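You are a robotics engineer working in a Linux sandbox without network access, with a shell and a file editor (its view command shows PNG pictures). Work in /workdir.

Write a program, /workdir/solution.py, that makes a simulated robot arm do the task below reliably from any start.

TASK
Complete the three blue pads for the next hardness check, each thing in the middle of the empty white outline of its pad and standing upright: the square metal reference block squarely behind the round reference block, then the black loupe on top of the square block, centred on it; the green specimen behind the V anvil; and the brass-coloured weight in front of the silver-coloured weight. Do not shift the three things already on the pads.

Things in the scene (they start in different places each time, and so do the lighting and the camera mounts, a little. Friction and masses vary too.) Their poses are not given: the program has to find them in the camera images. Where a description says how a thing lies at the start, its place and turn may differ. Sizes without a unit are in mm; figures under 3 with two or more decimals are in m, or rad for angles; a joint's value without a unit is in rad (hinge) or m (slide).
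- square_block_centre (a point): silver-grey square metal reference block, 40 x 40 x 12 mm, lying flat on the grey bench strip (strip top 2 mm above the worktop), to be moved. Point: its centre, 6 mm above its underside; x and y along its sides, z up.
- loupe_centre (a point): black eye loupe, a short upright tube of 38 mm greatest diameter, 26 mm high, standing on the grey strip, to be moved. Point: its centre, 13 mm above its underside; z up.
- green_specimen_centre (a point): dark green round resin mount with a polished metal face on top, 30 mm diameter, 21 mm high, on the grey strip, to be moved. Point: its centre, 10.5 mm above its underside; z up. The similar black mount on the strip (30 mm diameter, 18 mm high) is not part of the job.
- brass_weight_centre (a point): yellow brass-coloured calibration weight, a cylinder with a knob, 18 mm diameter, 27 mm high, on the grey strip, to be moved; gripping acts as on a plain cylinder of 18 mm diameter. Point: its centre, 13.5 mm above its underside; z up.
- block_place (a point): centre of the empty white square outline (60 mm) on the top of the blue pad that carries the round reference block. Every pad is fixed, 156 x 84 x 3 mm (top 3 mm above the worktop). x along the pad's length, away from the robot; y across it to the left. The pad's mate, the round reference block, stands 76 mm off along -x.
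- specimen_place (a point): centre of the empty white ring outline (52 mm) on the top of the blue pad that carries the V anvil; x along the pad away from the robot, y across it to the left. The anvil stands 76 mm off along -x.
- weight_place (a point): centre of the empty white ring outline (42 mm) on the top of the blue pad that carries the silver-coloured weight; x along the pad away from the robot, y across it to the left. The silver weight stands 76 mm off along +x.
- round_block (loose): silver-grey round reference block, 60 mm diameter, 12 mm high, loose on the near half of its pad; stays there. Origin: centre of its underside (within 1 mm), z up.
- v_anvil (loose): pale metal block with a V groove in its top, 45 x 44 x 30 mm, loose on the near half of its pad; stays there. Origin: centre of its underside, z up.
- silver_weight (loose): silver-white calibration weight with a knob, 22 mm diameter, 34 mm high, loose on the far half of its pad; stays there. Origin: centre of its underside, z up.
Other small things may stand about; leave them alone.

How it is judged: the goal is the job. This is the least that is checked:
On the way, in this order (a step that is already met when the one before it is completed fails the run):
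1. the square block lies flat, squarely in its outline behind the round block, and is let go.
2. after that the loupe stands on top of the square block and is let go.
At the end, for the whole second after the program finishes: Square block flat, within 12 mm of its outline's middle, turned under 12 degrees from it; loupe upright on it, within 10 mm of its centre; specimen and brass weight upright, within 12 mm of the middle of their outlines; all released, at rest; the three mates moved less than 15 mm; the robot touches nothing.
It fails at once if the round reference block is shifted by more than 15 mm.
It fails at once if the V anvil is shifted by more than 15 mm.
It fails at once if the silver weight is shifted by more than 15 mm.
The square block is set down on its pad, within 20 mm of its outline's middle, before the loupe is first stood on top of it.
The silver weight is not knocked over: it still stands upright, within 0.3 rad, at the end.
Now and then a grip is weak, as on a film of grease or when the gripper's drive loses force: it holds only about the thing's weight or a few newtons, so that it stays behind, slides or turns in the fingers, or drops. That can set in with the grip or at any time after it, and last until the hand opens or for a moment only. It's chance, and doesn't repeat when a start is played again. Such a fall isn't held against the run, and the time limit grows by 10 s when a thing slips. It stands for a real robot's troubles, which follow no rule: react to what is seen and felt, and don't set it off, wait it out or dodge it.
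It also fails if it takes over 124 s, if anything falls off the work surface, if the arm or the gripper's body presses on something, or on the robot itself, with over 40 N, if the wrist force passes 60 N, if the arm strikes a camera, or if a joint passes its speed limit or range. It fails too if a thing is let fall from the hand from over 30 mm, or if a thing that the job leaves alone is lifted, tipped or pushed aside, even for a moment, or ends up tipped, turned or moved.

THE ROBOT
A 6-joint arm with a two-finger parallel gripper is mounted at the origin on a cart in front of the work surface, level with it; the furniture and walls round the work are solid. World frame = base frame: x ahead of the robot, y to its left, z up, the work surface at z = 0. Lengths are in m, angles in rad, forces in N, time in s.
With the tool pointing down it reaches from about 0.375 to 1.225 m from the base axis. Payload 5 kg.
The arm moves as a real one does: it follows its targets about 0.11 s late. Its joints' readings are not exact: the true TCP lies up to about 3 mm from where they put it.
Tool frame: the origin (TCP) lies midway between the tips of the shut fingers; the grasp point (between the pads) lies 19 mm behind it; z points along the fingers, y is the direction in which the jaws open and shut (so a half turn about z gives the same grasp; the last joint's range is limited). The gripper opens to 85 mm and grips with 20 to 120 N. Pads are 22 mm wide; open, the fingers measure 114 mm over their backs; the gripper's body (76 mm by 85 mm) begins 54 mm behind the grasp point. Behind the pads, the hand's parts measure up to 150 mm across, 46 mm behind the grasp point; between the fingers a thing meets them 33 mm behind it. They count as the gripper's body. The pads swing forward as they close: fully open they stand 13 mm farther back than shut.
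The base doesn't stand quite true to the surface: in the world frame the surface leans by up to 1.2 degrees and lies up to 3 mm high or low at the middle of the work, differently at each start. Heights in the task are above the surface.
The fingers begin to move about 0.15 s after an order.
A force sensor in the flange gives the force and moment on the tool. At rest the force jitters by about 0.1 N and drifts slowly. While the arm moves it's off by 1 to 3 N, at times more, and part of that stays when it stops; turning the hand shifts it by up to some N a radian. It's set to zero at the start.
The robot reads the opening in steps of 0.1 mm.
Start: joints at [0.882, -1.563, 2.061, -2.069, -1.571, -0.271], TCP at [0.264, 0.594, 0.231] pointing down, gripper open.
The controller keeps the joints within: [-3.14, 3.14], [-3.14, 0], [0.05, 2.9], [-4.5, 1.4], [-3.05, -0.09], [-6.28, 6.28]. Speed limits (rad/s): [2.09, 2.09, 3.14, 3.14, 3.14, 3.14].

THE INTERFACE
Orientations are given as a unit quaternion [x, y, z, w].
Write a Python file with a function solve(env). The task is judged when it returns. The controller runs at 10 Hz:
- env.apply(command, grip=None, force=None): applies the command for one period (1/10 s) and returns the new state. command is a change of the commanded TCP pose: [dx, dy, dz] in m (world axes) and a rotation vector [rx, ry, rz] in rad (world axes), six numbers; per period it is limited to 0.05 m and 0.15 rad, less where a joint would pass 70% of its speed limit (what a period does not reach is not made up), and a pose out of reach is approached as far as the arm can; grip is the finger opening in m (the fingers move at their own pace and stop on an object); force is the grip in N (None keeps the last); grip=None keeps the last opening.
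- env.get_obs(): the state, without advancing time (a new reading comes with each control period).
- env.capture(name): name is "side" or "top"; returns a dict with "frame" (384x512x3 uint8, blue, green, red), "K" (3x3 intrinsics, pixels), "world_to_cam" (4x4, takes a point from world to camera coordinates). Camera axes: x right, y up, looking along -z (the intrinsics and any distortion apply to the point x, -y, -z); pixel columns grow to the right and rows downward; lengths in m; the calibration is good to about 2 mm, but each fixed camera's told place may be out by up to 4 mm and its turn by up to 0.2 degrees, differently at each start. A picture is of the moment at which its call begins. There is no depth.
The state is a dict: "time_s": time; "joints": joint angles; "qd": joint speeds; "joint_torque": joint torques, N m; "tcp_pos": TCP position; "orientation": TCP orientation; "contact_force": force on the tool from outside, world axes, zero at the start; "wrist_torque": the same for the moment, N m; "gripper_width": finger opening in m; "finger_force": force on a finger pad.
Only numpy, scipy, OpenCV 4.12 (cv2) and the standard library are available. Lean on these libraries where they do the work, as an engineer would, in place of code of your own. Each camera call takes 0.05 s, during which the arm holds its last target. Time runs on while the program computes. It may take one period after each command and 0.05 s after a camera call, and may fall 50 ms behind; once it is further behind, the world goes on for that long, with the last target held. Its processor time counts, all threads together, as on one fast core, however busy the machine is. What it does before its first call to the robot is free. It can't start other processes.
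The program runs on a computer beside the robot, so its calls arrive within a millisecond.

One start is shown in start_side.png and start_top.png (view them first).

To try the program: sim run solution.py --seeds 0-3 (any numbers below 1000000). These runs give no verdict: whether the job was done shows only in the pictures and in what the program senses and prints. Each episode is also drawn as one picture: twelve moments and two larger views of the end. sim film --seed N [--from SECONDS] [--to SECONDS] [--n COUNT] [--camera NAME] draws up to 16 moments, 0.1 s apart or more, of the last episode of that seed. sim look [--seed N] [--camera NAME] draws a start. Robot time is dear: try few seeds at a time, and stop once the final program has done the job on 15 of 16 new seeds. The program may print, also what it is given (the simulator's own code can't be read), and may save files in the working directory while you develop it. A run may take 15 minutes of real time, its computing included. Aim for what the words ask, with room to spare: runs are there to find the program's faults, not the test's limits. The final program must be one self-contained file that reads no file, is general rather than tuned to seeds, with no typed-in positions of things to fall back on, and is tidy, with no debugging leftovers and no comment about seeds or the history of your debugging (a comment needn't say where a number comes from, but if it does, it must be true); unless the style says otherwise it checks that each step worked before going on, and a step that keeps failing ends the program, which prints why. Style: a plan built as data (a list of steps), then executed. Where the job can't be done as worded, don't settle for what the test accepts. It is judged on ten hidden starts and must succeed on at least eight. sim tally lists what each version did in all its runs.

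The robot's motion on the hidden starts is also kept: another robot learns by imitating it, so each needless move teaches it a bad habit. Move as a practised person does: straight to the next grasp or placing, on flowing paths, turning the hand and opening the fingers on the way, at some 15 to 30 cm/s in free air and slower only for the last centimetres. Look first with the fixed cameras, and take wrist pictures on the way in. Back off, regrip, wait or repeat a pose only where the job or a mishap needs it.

View /workdir/start_side.png

View /workdir/start_top.png

```bash
cd /workdir; ls -la; sim --help; sim run --help; sim look --help; sim film --help; python3 -V; nproc
```

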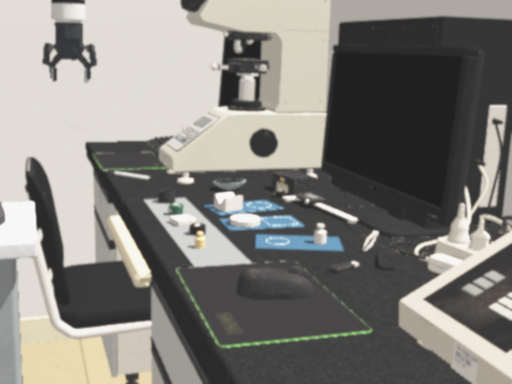

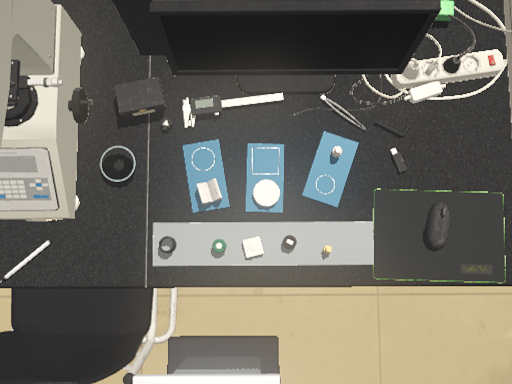

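```text
total 460
drwxr-xr-x  3 agent agent   4096 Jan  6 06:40 .
drwxr-xr-x 23 root  root    4096 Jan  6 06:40 ..
drwxr-xr-x  2 agent agent   4096 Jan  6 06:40 pics
-rw-r--r--  1 agent agent 199858 Jan  1  1970 start_side.png
-rw-r--r--  1 agent agent 255984 Jan  1  1970 start_top.png
usage: sim [-h] {run,look,film,tally} ...

positional arguments:
  {run,look,film,tally}

options:
  -h, --help            show this help message and exit
usage: sim run [-h] [--seeds SEEDS] [--film] program

positional arguments:
  program

options:
  -h, --help     show this help message and exit
  --seeds SEEDS
  --film
usage: sim look [-h] [--seed SEED] [--camera CAMERA]

options:
  -h, --help       show this help message and exit
  --seed SEED
  --camera CAMERA
usage: sim film [-h] [--seed SEED] [--from START] [--to STOP] [--n N]
                [--camera CAMERA]

options:
  -h, --help       show this help message and exit
  --seed SEED
  --from START
  --to STOP
  --n N
  --camera CAMERA
Python 3.13.15
4
```

```bash
cd /workdir; mkdir -p cap; cat > grab.py <<'E'
import numpy as np, cv2, pickle, os, glob
def solve(env):
    n=len(glob.glob('/workdir/cap/*.pkl'))
    d={c:env.capture(c) for c in('top','side')}
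    d['obs']=env.get_obs()
    d['top2']=env.capture('top')
    pickle.dump(d,open('/workdir/cap/%03d_%d.pkl'%(n,os.getpid()),'wb'))
    np.set_printoptions(precision=4,suppress=True)
    for c in('top','side'): print(c,{k:v for k,v in d[c].items() if k!='frame'}, np.linalg.inv(d[c]['world_to_cam']))
    print(d['obs'])
E
time sim run grab.py --seeds 0-1; ls cap pics; sim tally
```

```text
seed 0: ran (1.45 s)
  peaks (forces smoothed over 0.04 s; joint_speed as a share of its limit): {'wrist_N': 0.05, 'joint_speed': 0.0}
  printed:
    top {'K': array([[609.9209,   0.    , 254.3119],
           [  0.    , 609.9209, 192.9933],
           [  0.    ,   0.    ,   1.    ]]), 'world_to_cam': array([[ 0.004 , -1.    , -0.0087, -0.1102],
           [ 0.9875,  0.0026,  0.1578, -0.5689],
           [-0.1578, -0.0093,  0.9874, -1.2733],
           [ 0.    ,  0.    ,  0.    ,  1.    ]])} [[ 0.004   0.9875 -0.1578  0.3613]
     [-1.      0.0026 -0.0093 -0.1205]
     [-0.0087  0.1578  0.9874  1.3461]
     [ 0.      0.      0.      1.    ]]
    side {'K': array([[667.2094,   0.    , 250.6458],
           [  0.    , 667.2094, 191.164 ],
           [  0.    ,   0.    ,   1.    ]]), 'world_to_cam': array([[ 0.9361, -0.3508, -0.0258, -0.5643],
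           [ 0.0948,  0.181 ,  0.9789, -0.0785],
           [-0.3387, -0.9188,  0.2027, -1.2583],
           [ 0.    ,  0.    ,  0.    ,  1.    ]])} [[ 0.9361  0.0948 -0.3387  0.1095]
     [-0.3508  0.181  -0.9188 -1.3398]
     [-0.0258  0.9789  0.2027  0.3174]
     [ 0.      0.      0.      1.    ]]
    {'time_s': 0.1, 'joints': array([ 0.882 , -1.5633,  2.0612, -2.0688, -1.5708, -0.271 ]), 'qd': array([ 0.0005, -0.0003, -0.0003,  0.0005, -0.0008,  0.0013]), 'joint_torque': array([ -0.0556, -42.5017, -41.3214,  -4.0941,  -0.0141,   0.0022]), 'tcp_pos': array([0.2638, 0.5941, 0.2313]), 'orientation': array([ 0.8384,  0.5451,  0.    , -0.    ]), 'contact_force': array([-0.0069, -0.18  ,  0.1012]), 'wrist_torque': array([-0.0041,  0.0045, -0.0085]), 'finger_force': 0.0, 'gripper_width': 0.085386}
seed 1: ran (1.45 s)
  peaks (forces smoothed over 0.04 s; joint_speed as a share of its limit): {'wrist_N': 0.02, 'joint_speed': 0.0}
  printed:
    top {'K': array([[609.9209,   0.    , 254.3119],
           [  0.    , 609.9209, 192.9933],
           [  0.    ,   0.    ,   1.    ]]), 'world_to_cam': array([[-0.0191, -0.9998,  0.0069, -0.1173],
           [ 0.9929, -0.0182,  0.1173, -0.5423],
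           [-0.1172,  0.0091,  0.9931, -1.2877],
           [ 0.    ,  0.    ,  0.    ,  1.    ]])} [[-0.0191  0.9929 -0.1172  0.3854]
     [-0.9998 -0.0182  0.0091 -0.1155]
     [ 0.0069  0.1173  0.9931  1.3432]
     [ 0.      0.      0.      1.    ]]
    side {'K': array([[667.2094,   0.    , 250.6458],
           [  0.    , 667.2094, 191.164 ],
           [  0.    ,   0.    ,   1.    ]]), 'world_to_cam': array([[ 0.9402, -0.3397, -0.0255, -0.5677],
           [ 0.1086,  0.2281,  0.9676, -0.0586],
           [-0.3228, -0.9125,  0.2513, -1.2616],
           [ 0.    ,  0.    ,  0.    ,  1.    ]])} [[ 0.9402  0.1086 -0.3228  0.1328]
     [-0.3397  0.2281 -0.9125 -1.3306]
     [-0.0255  0.9676  0.2513  0.3593]
     [ 0.      0.      0.      1.    ]]
    {'time_s': 0.1, 'joints': array([ 0.882 , -1.5633,  2.0612, -2.0688, -1.5708, -0.271 ]), 'qd': array([ 0.0002,  0.    ,  0.0001,  0.0005,  0.0003, -0.0001]), 'joint_torque': array([ -0.9048, -41.02  , -41.7614,  -4.1339,  -0.0178,   0.0031]), 'tcp_pos': array([0.2637, 0.5941, 0.2313]), 'orientation': array([ 0.8384,  0.5451,  0.    , -0.    ]), 'contact_force': array([ 0.2738, -0.0554,  0.0936]), 'wrist_torque': array([ 0.0098,  0.0132, -0.0065]), 'finger_force': 0.0, 'gripper_width': 0.085386}
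2 run
cap:
000_891.pkl
000_892.pkl

pics:
version 1, grab.py: 2 runs, on seeds 0-1; peak wrist force 0 N, highest fall 0 mm, largest shift of a thing to be left alone 0 mm
The program as it stands hasn't run.

real	0m18.571s
user	0m0.077s
sys	0m0.021s
```

```bash
cd /workdir; sed -i '/print/d' grab.py; sed -i "s/d\['top2'\].*/d['more']=[env.capture('top')['frame'] for _ in range(3)]/" grab.py; rm cap/*; for s in 0 1 2 3 4 5 6 7 8 9 10 11; do sim run grab.py --seeds $s >/dev/null; done; ls cap; sim look --seed 3; sim look --seed 3 --camera top; ls pics
cat > view.py <<'E'
import pickle,glob,cv2,numpy as np
D=[pickle.load(open(f,'rb')) for f in sorted(glob.glob('cap/*.pkl'))]
t=[cv2.resize(d['top']['frame'][100:290,130:400],None,fx=2,fy=2,interpolation=cv2.INTER_CUBIC) for d in D]
cv2.imwrite('m_top.png',np.vstack([np.hstack(t[i:i+3]) for i in range(0,12,3)]))
t=[cv2.resize(d['side']['frame'][150:300,110:380],None,fx=2,fy=2,interpolation=cv2.INTER_CUBIC) for d in D]
cv2.imwrite('m_side.png',np.vstack([np.hstack(t[i:i+3]) for i in range(0,12,3)]))
cv2.imwrite('z_top.png',cv2.resize(D[0]['top']['frame'][110:280,140:390],None,fx=6,fy=6,interpolation=cv2.INTER_CUBIC))
cv2.imwrite('z_side.png',cv2.resize(D[0]['side']['frame'][160:290,120:370],None,fx=6,fy=6,interpolation=cv2.INTER_CUBIC))
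print(np.std(D[0]['more'][0].astype(float)-D[0]['more'][1]))
E
python3 view.py
```

View /workdir/m_top.png

View /workdir/m_side.png

View /workdir/z_top.png

View /workdir/z_side.png

```text
000_934.pkl
001_946.pkl
002_959.pkl
003_971.pkl
004_983.pkl
005_995.pkl
006_1007.pkl
007_1019.pkl
008_1031.pkl
009_1043.pkl
010_1055.pkl
011_1067.pkl
picture: /workdir/pics/look_1.png
picture: /workdir/pics/look_2.png
look_1.png
look_2.png
1.012963926710138
```

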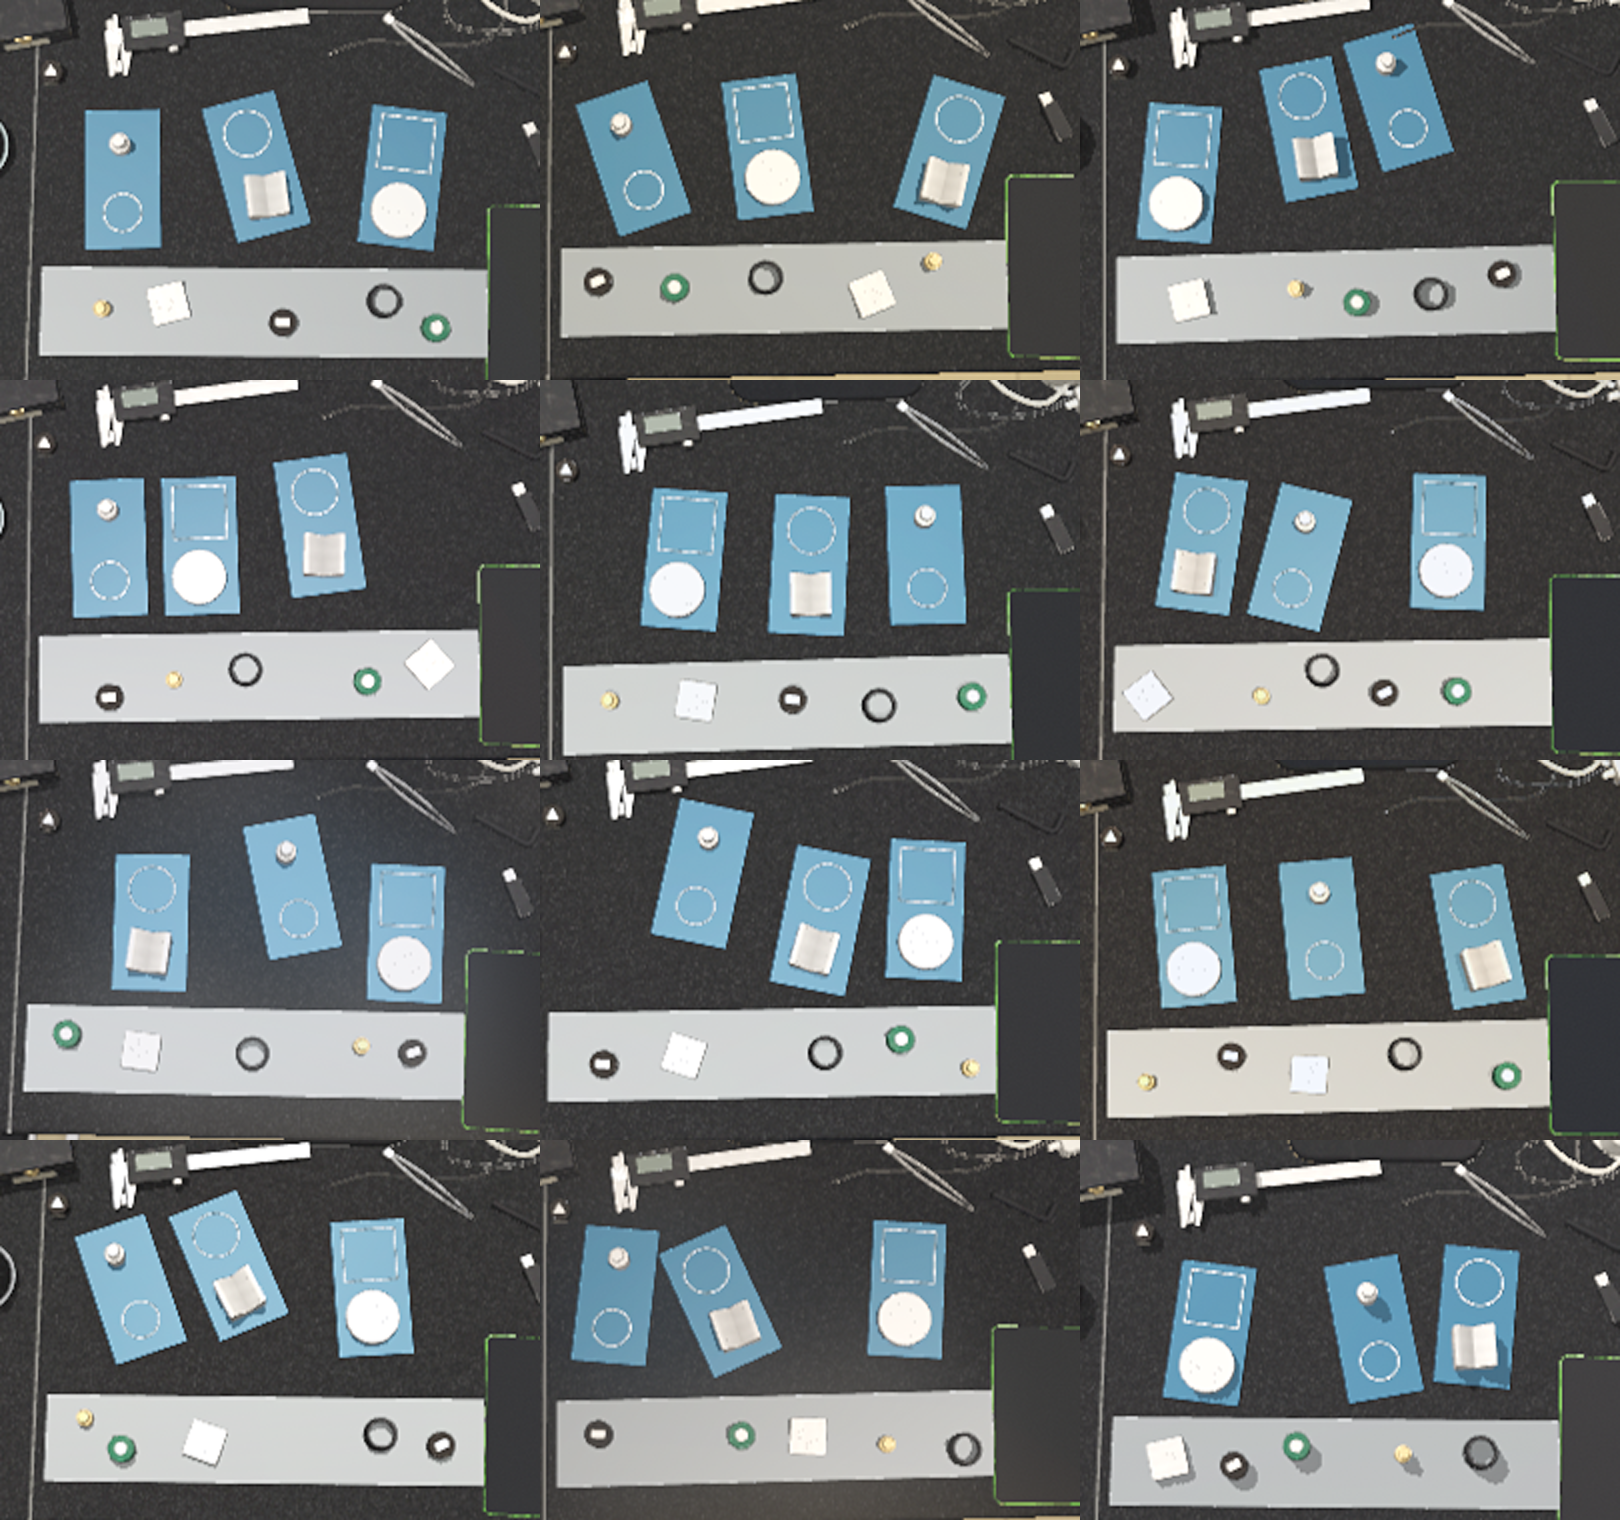

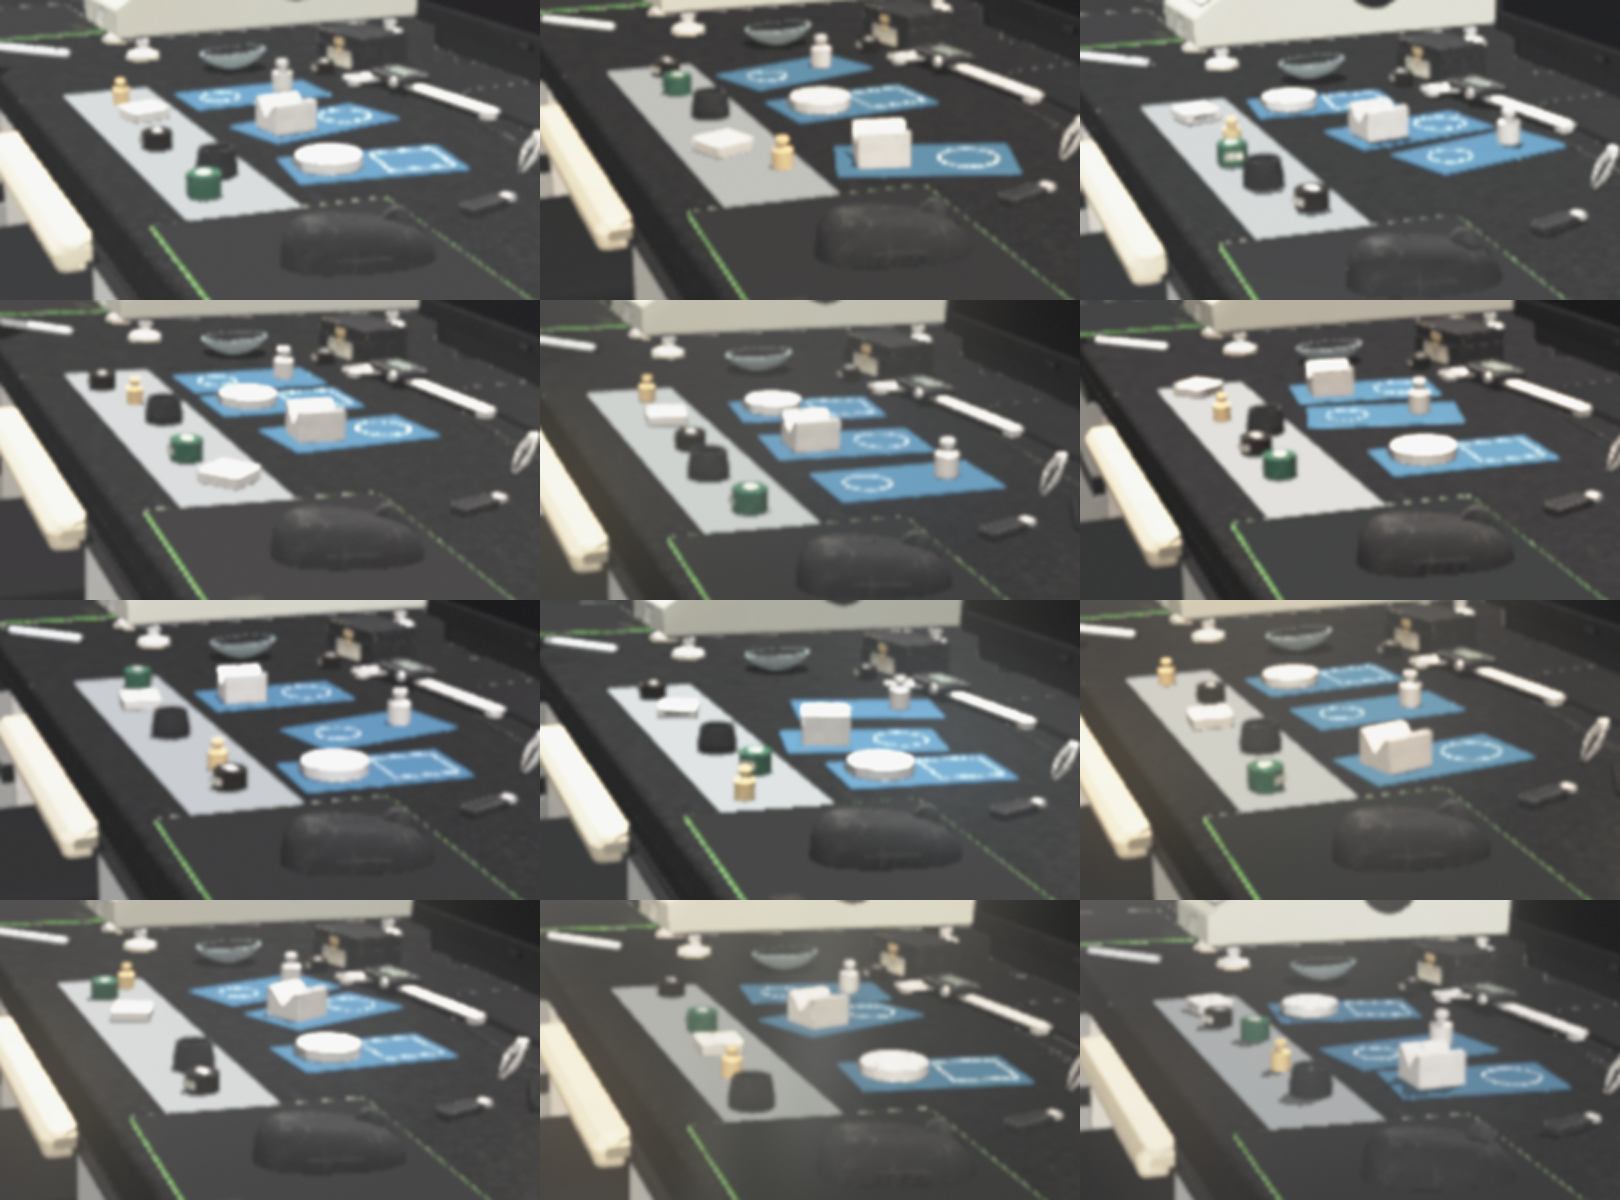

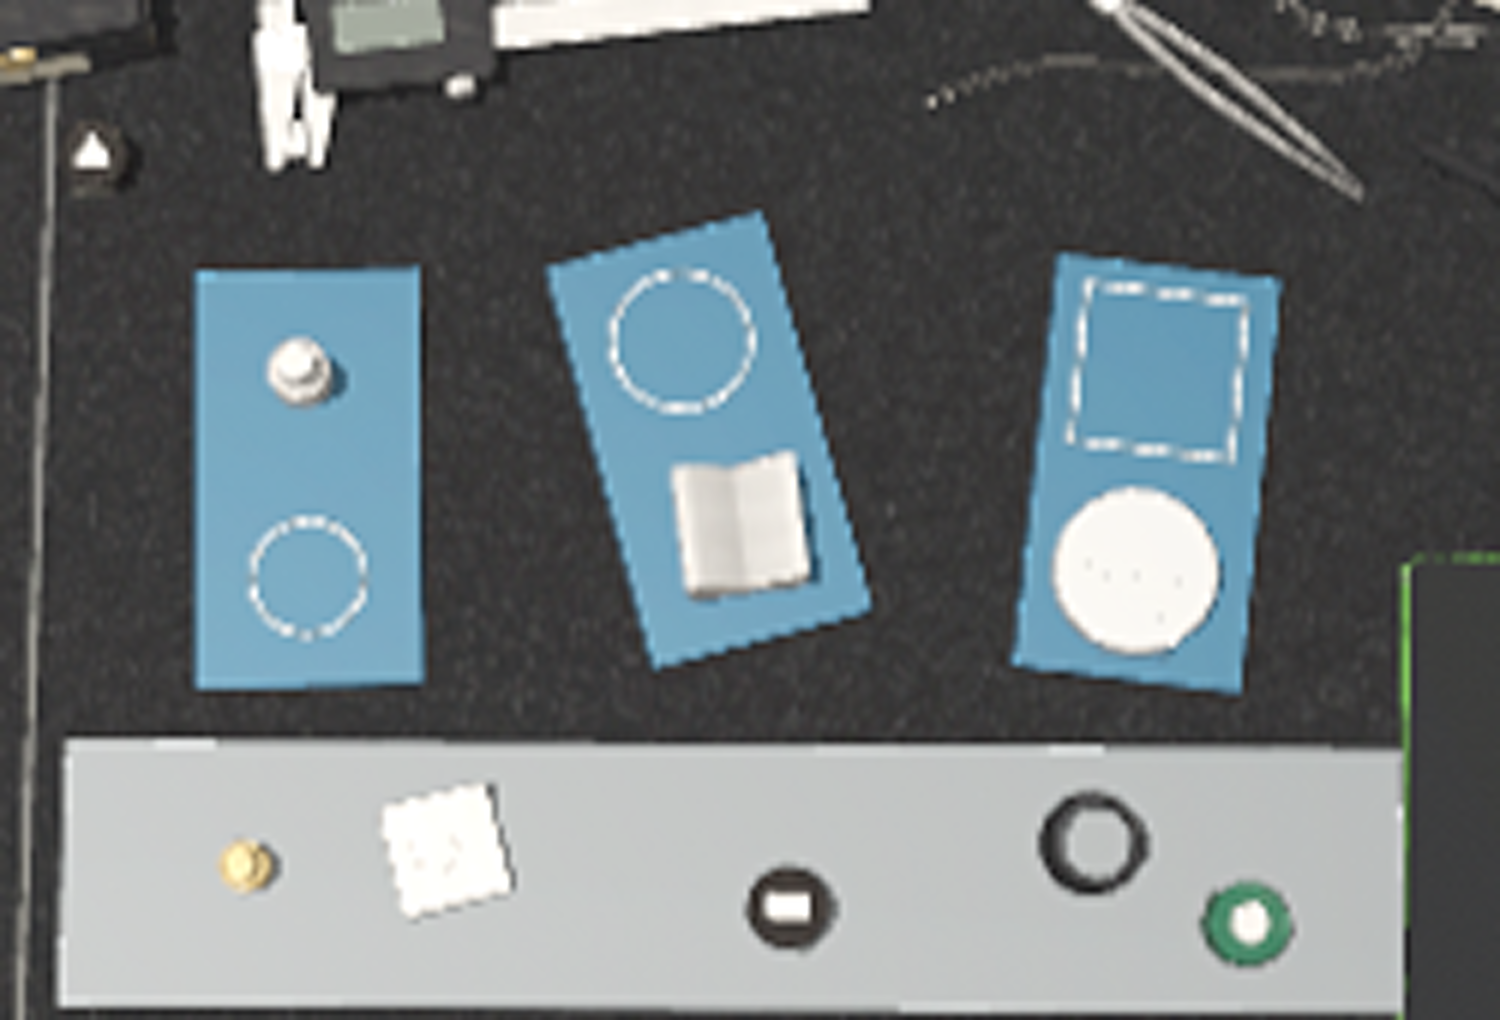

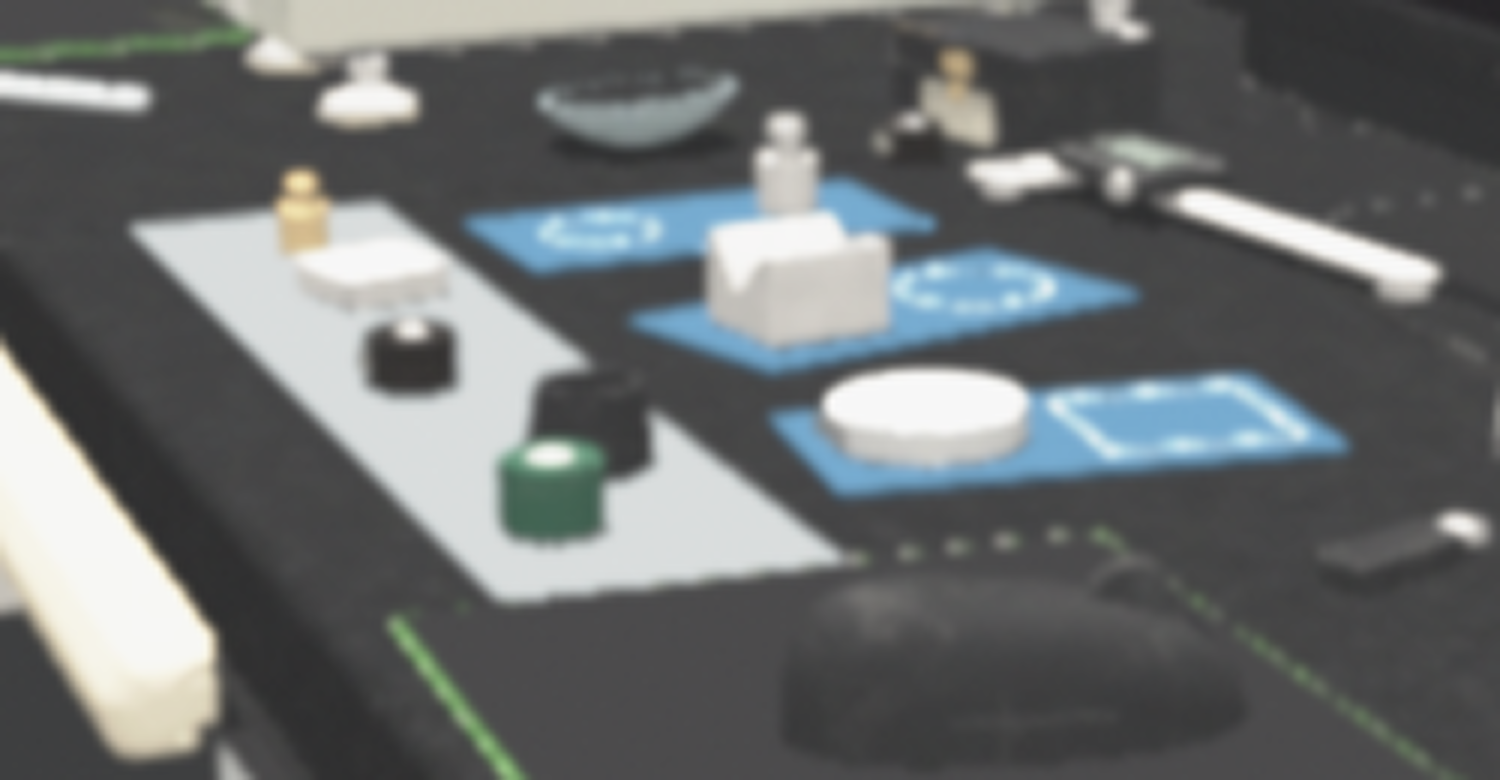

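View /workdir/pics/look_1.png

```bash
cd /workdir; sim look --camera foo; cat > v2.py <<'E'
import pickle,glob,cv2,numpy as np
D=[pickle.load(open(f,'rb')) for f in sorted(glob.glob('cap/*.pkl'))]
d=D[0]
def proj(c,P):
    q=(c['world_to_cam']@np.c_[P,np.ones(len(P))].T)[:3]*np.array([[1],[-1],[-1]])
    u=c['K']@q; return (u[:2]/u[2]).T
out=[]
for n in('top','side'):
    c=d[n]; im=cv2.resize(c['frame'],None,fx=2,fy=2,interpolation=cv2.INTER_CUBIC)
    for x in np.arange(.3,1.01,.1):
        for y in np.arange(-.6,.61,.1):
            u=proj(c,np.array([[x,y,0]]))[0]*2+.5
            cv2.circle(im,tuple(int(a) for a in u),2,(0,0,255),-1)
            if n=='top':cv2.putText(im,'%.1f,%.1f'%(x,y),tuple(int(a) for a in u),0,.35,(0,255,255))
    u=proj(c,d['obs']['tcp_pos'][None])[0]*2+.5; cv2.circle(im,tuple(int(a) for a in u),2,(255,0,255),-1)
    out.append(im)
cv2.imwrite('g.png',np.vstack(out))
for d in D: print(np.linalg.inv(d['top']['world_to_cam'])[:3,3],np.linalg.inv(d['side']['world_to_cam'])[:3,3],d['top'].keys())
E
python3 v2.py
```

View /workdir/g.png

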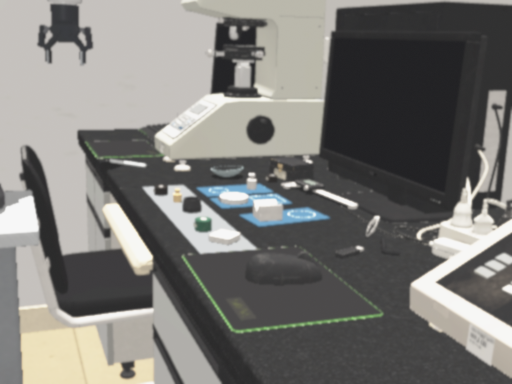

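```text
[ 0.36134687 -0.1205015   1.34606098] [ 0.10951681 -1.33982938  0.31739458] dict_keys(['frame', 'K', 'world_to_cam'])
[ 0.38535123 -0.11549424  1.34322424] [ 0.13282385 -1.33063283  0.35933664] dict_keys(['frame', 'K', 'world_to_cam'])
[ 0.34284141 -0.1424899   1.36546239] [ 0.13027762 -1.34196949  0.32678243] dict_keys(['frame', 'K', 'world_to_cam'])
[ 0.33615027 -0.13190787  1.35572411] [ 0.10247531 -1.3425691   0.323731  ] dict_keys(['frame', 'K', 'world_to_cam'])
[ 0.38065471 -0.11373844  1.34291715] [ 0.12026936 -1.32779696  0.36395117] dict_keys(['frame', 'K', 'world_to_cam'])
[ 0.33921239 -0.14140825  1.36631414] [ 0.13910682 -1.34659868  0.31411131] dict_keys(['frame', 'K', 'world_to_cam'])
[ 0.36688889 -0.14190608  1.37189932] [ 0.11812658 -1.34438966  0.35520652] dict_keys(['frame', 'K', 'world_to_cam'])
[ 0.35242876 -0.12868543  1.33612518] [ 0.10878262 -1.36139046  0.29826714] dict_keys(['frame', 'K', 'world_to_cam'])
[ 0.34706734 -0.10825346  1.35833197] [ 0.14087393 -1.32643918  0.34833337] dict_keys(['frame', 'K', 'world_to_cam'])
[ 0.35338068 -0.11408181  1.3652805 ] [ 0.13315807 -1.3541551   0.34946329] dict_keys(['frame', 'K', 'world_to_cam'])
[ 0.36982335 -0.13085999  1.37448142] [ 0.12861136 -1.3201687   0.32494559] dict_keys(['frame', 'K', 'world_to_cam'])
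[ 0.33032061 -0.11060124  1.33292129] [ 0.11138979 -1.33655362  0.33273713] dict_keys(['frame', 'K', 'world_to_cam'])
refused: cameras: side, top
```

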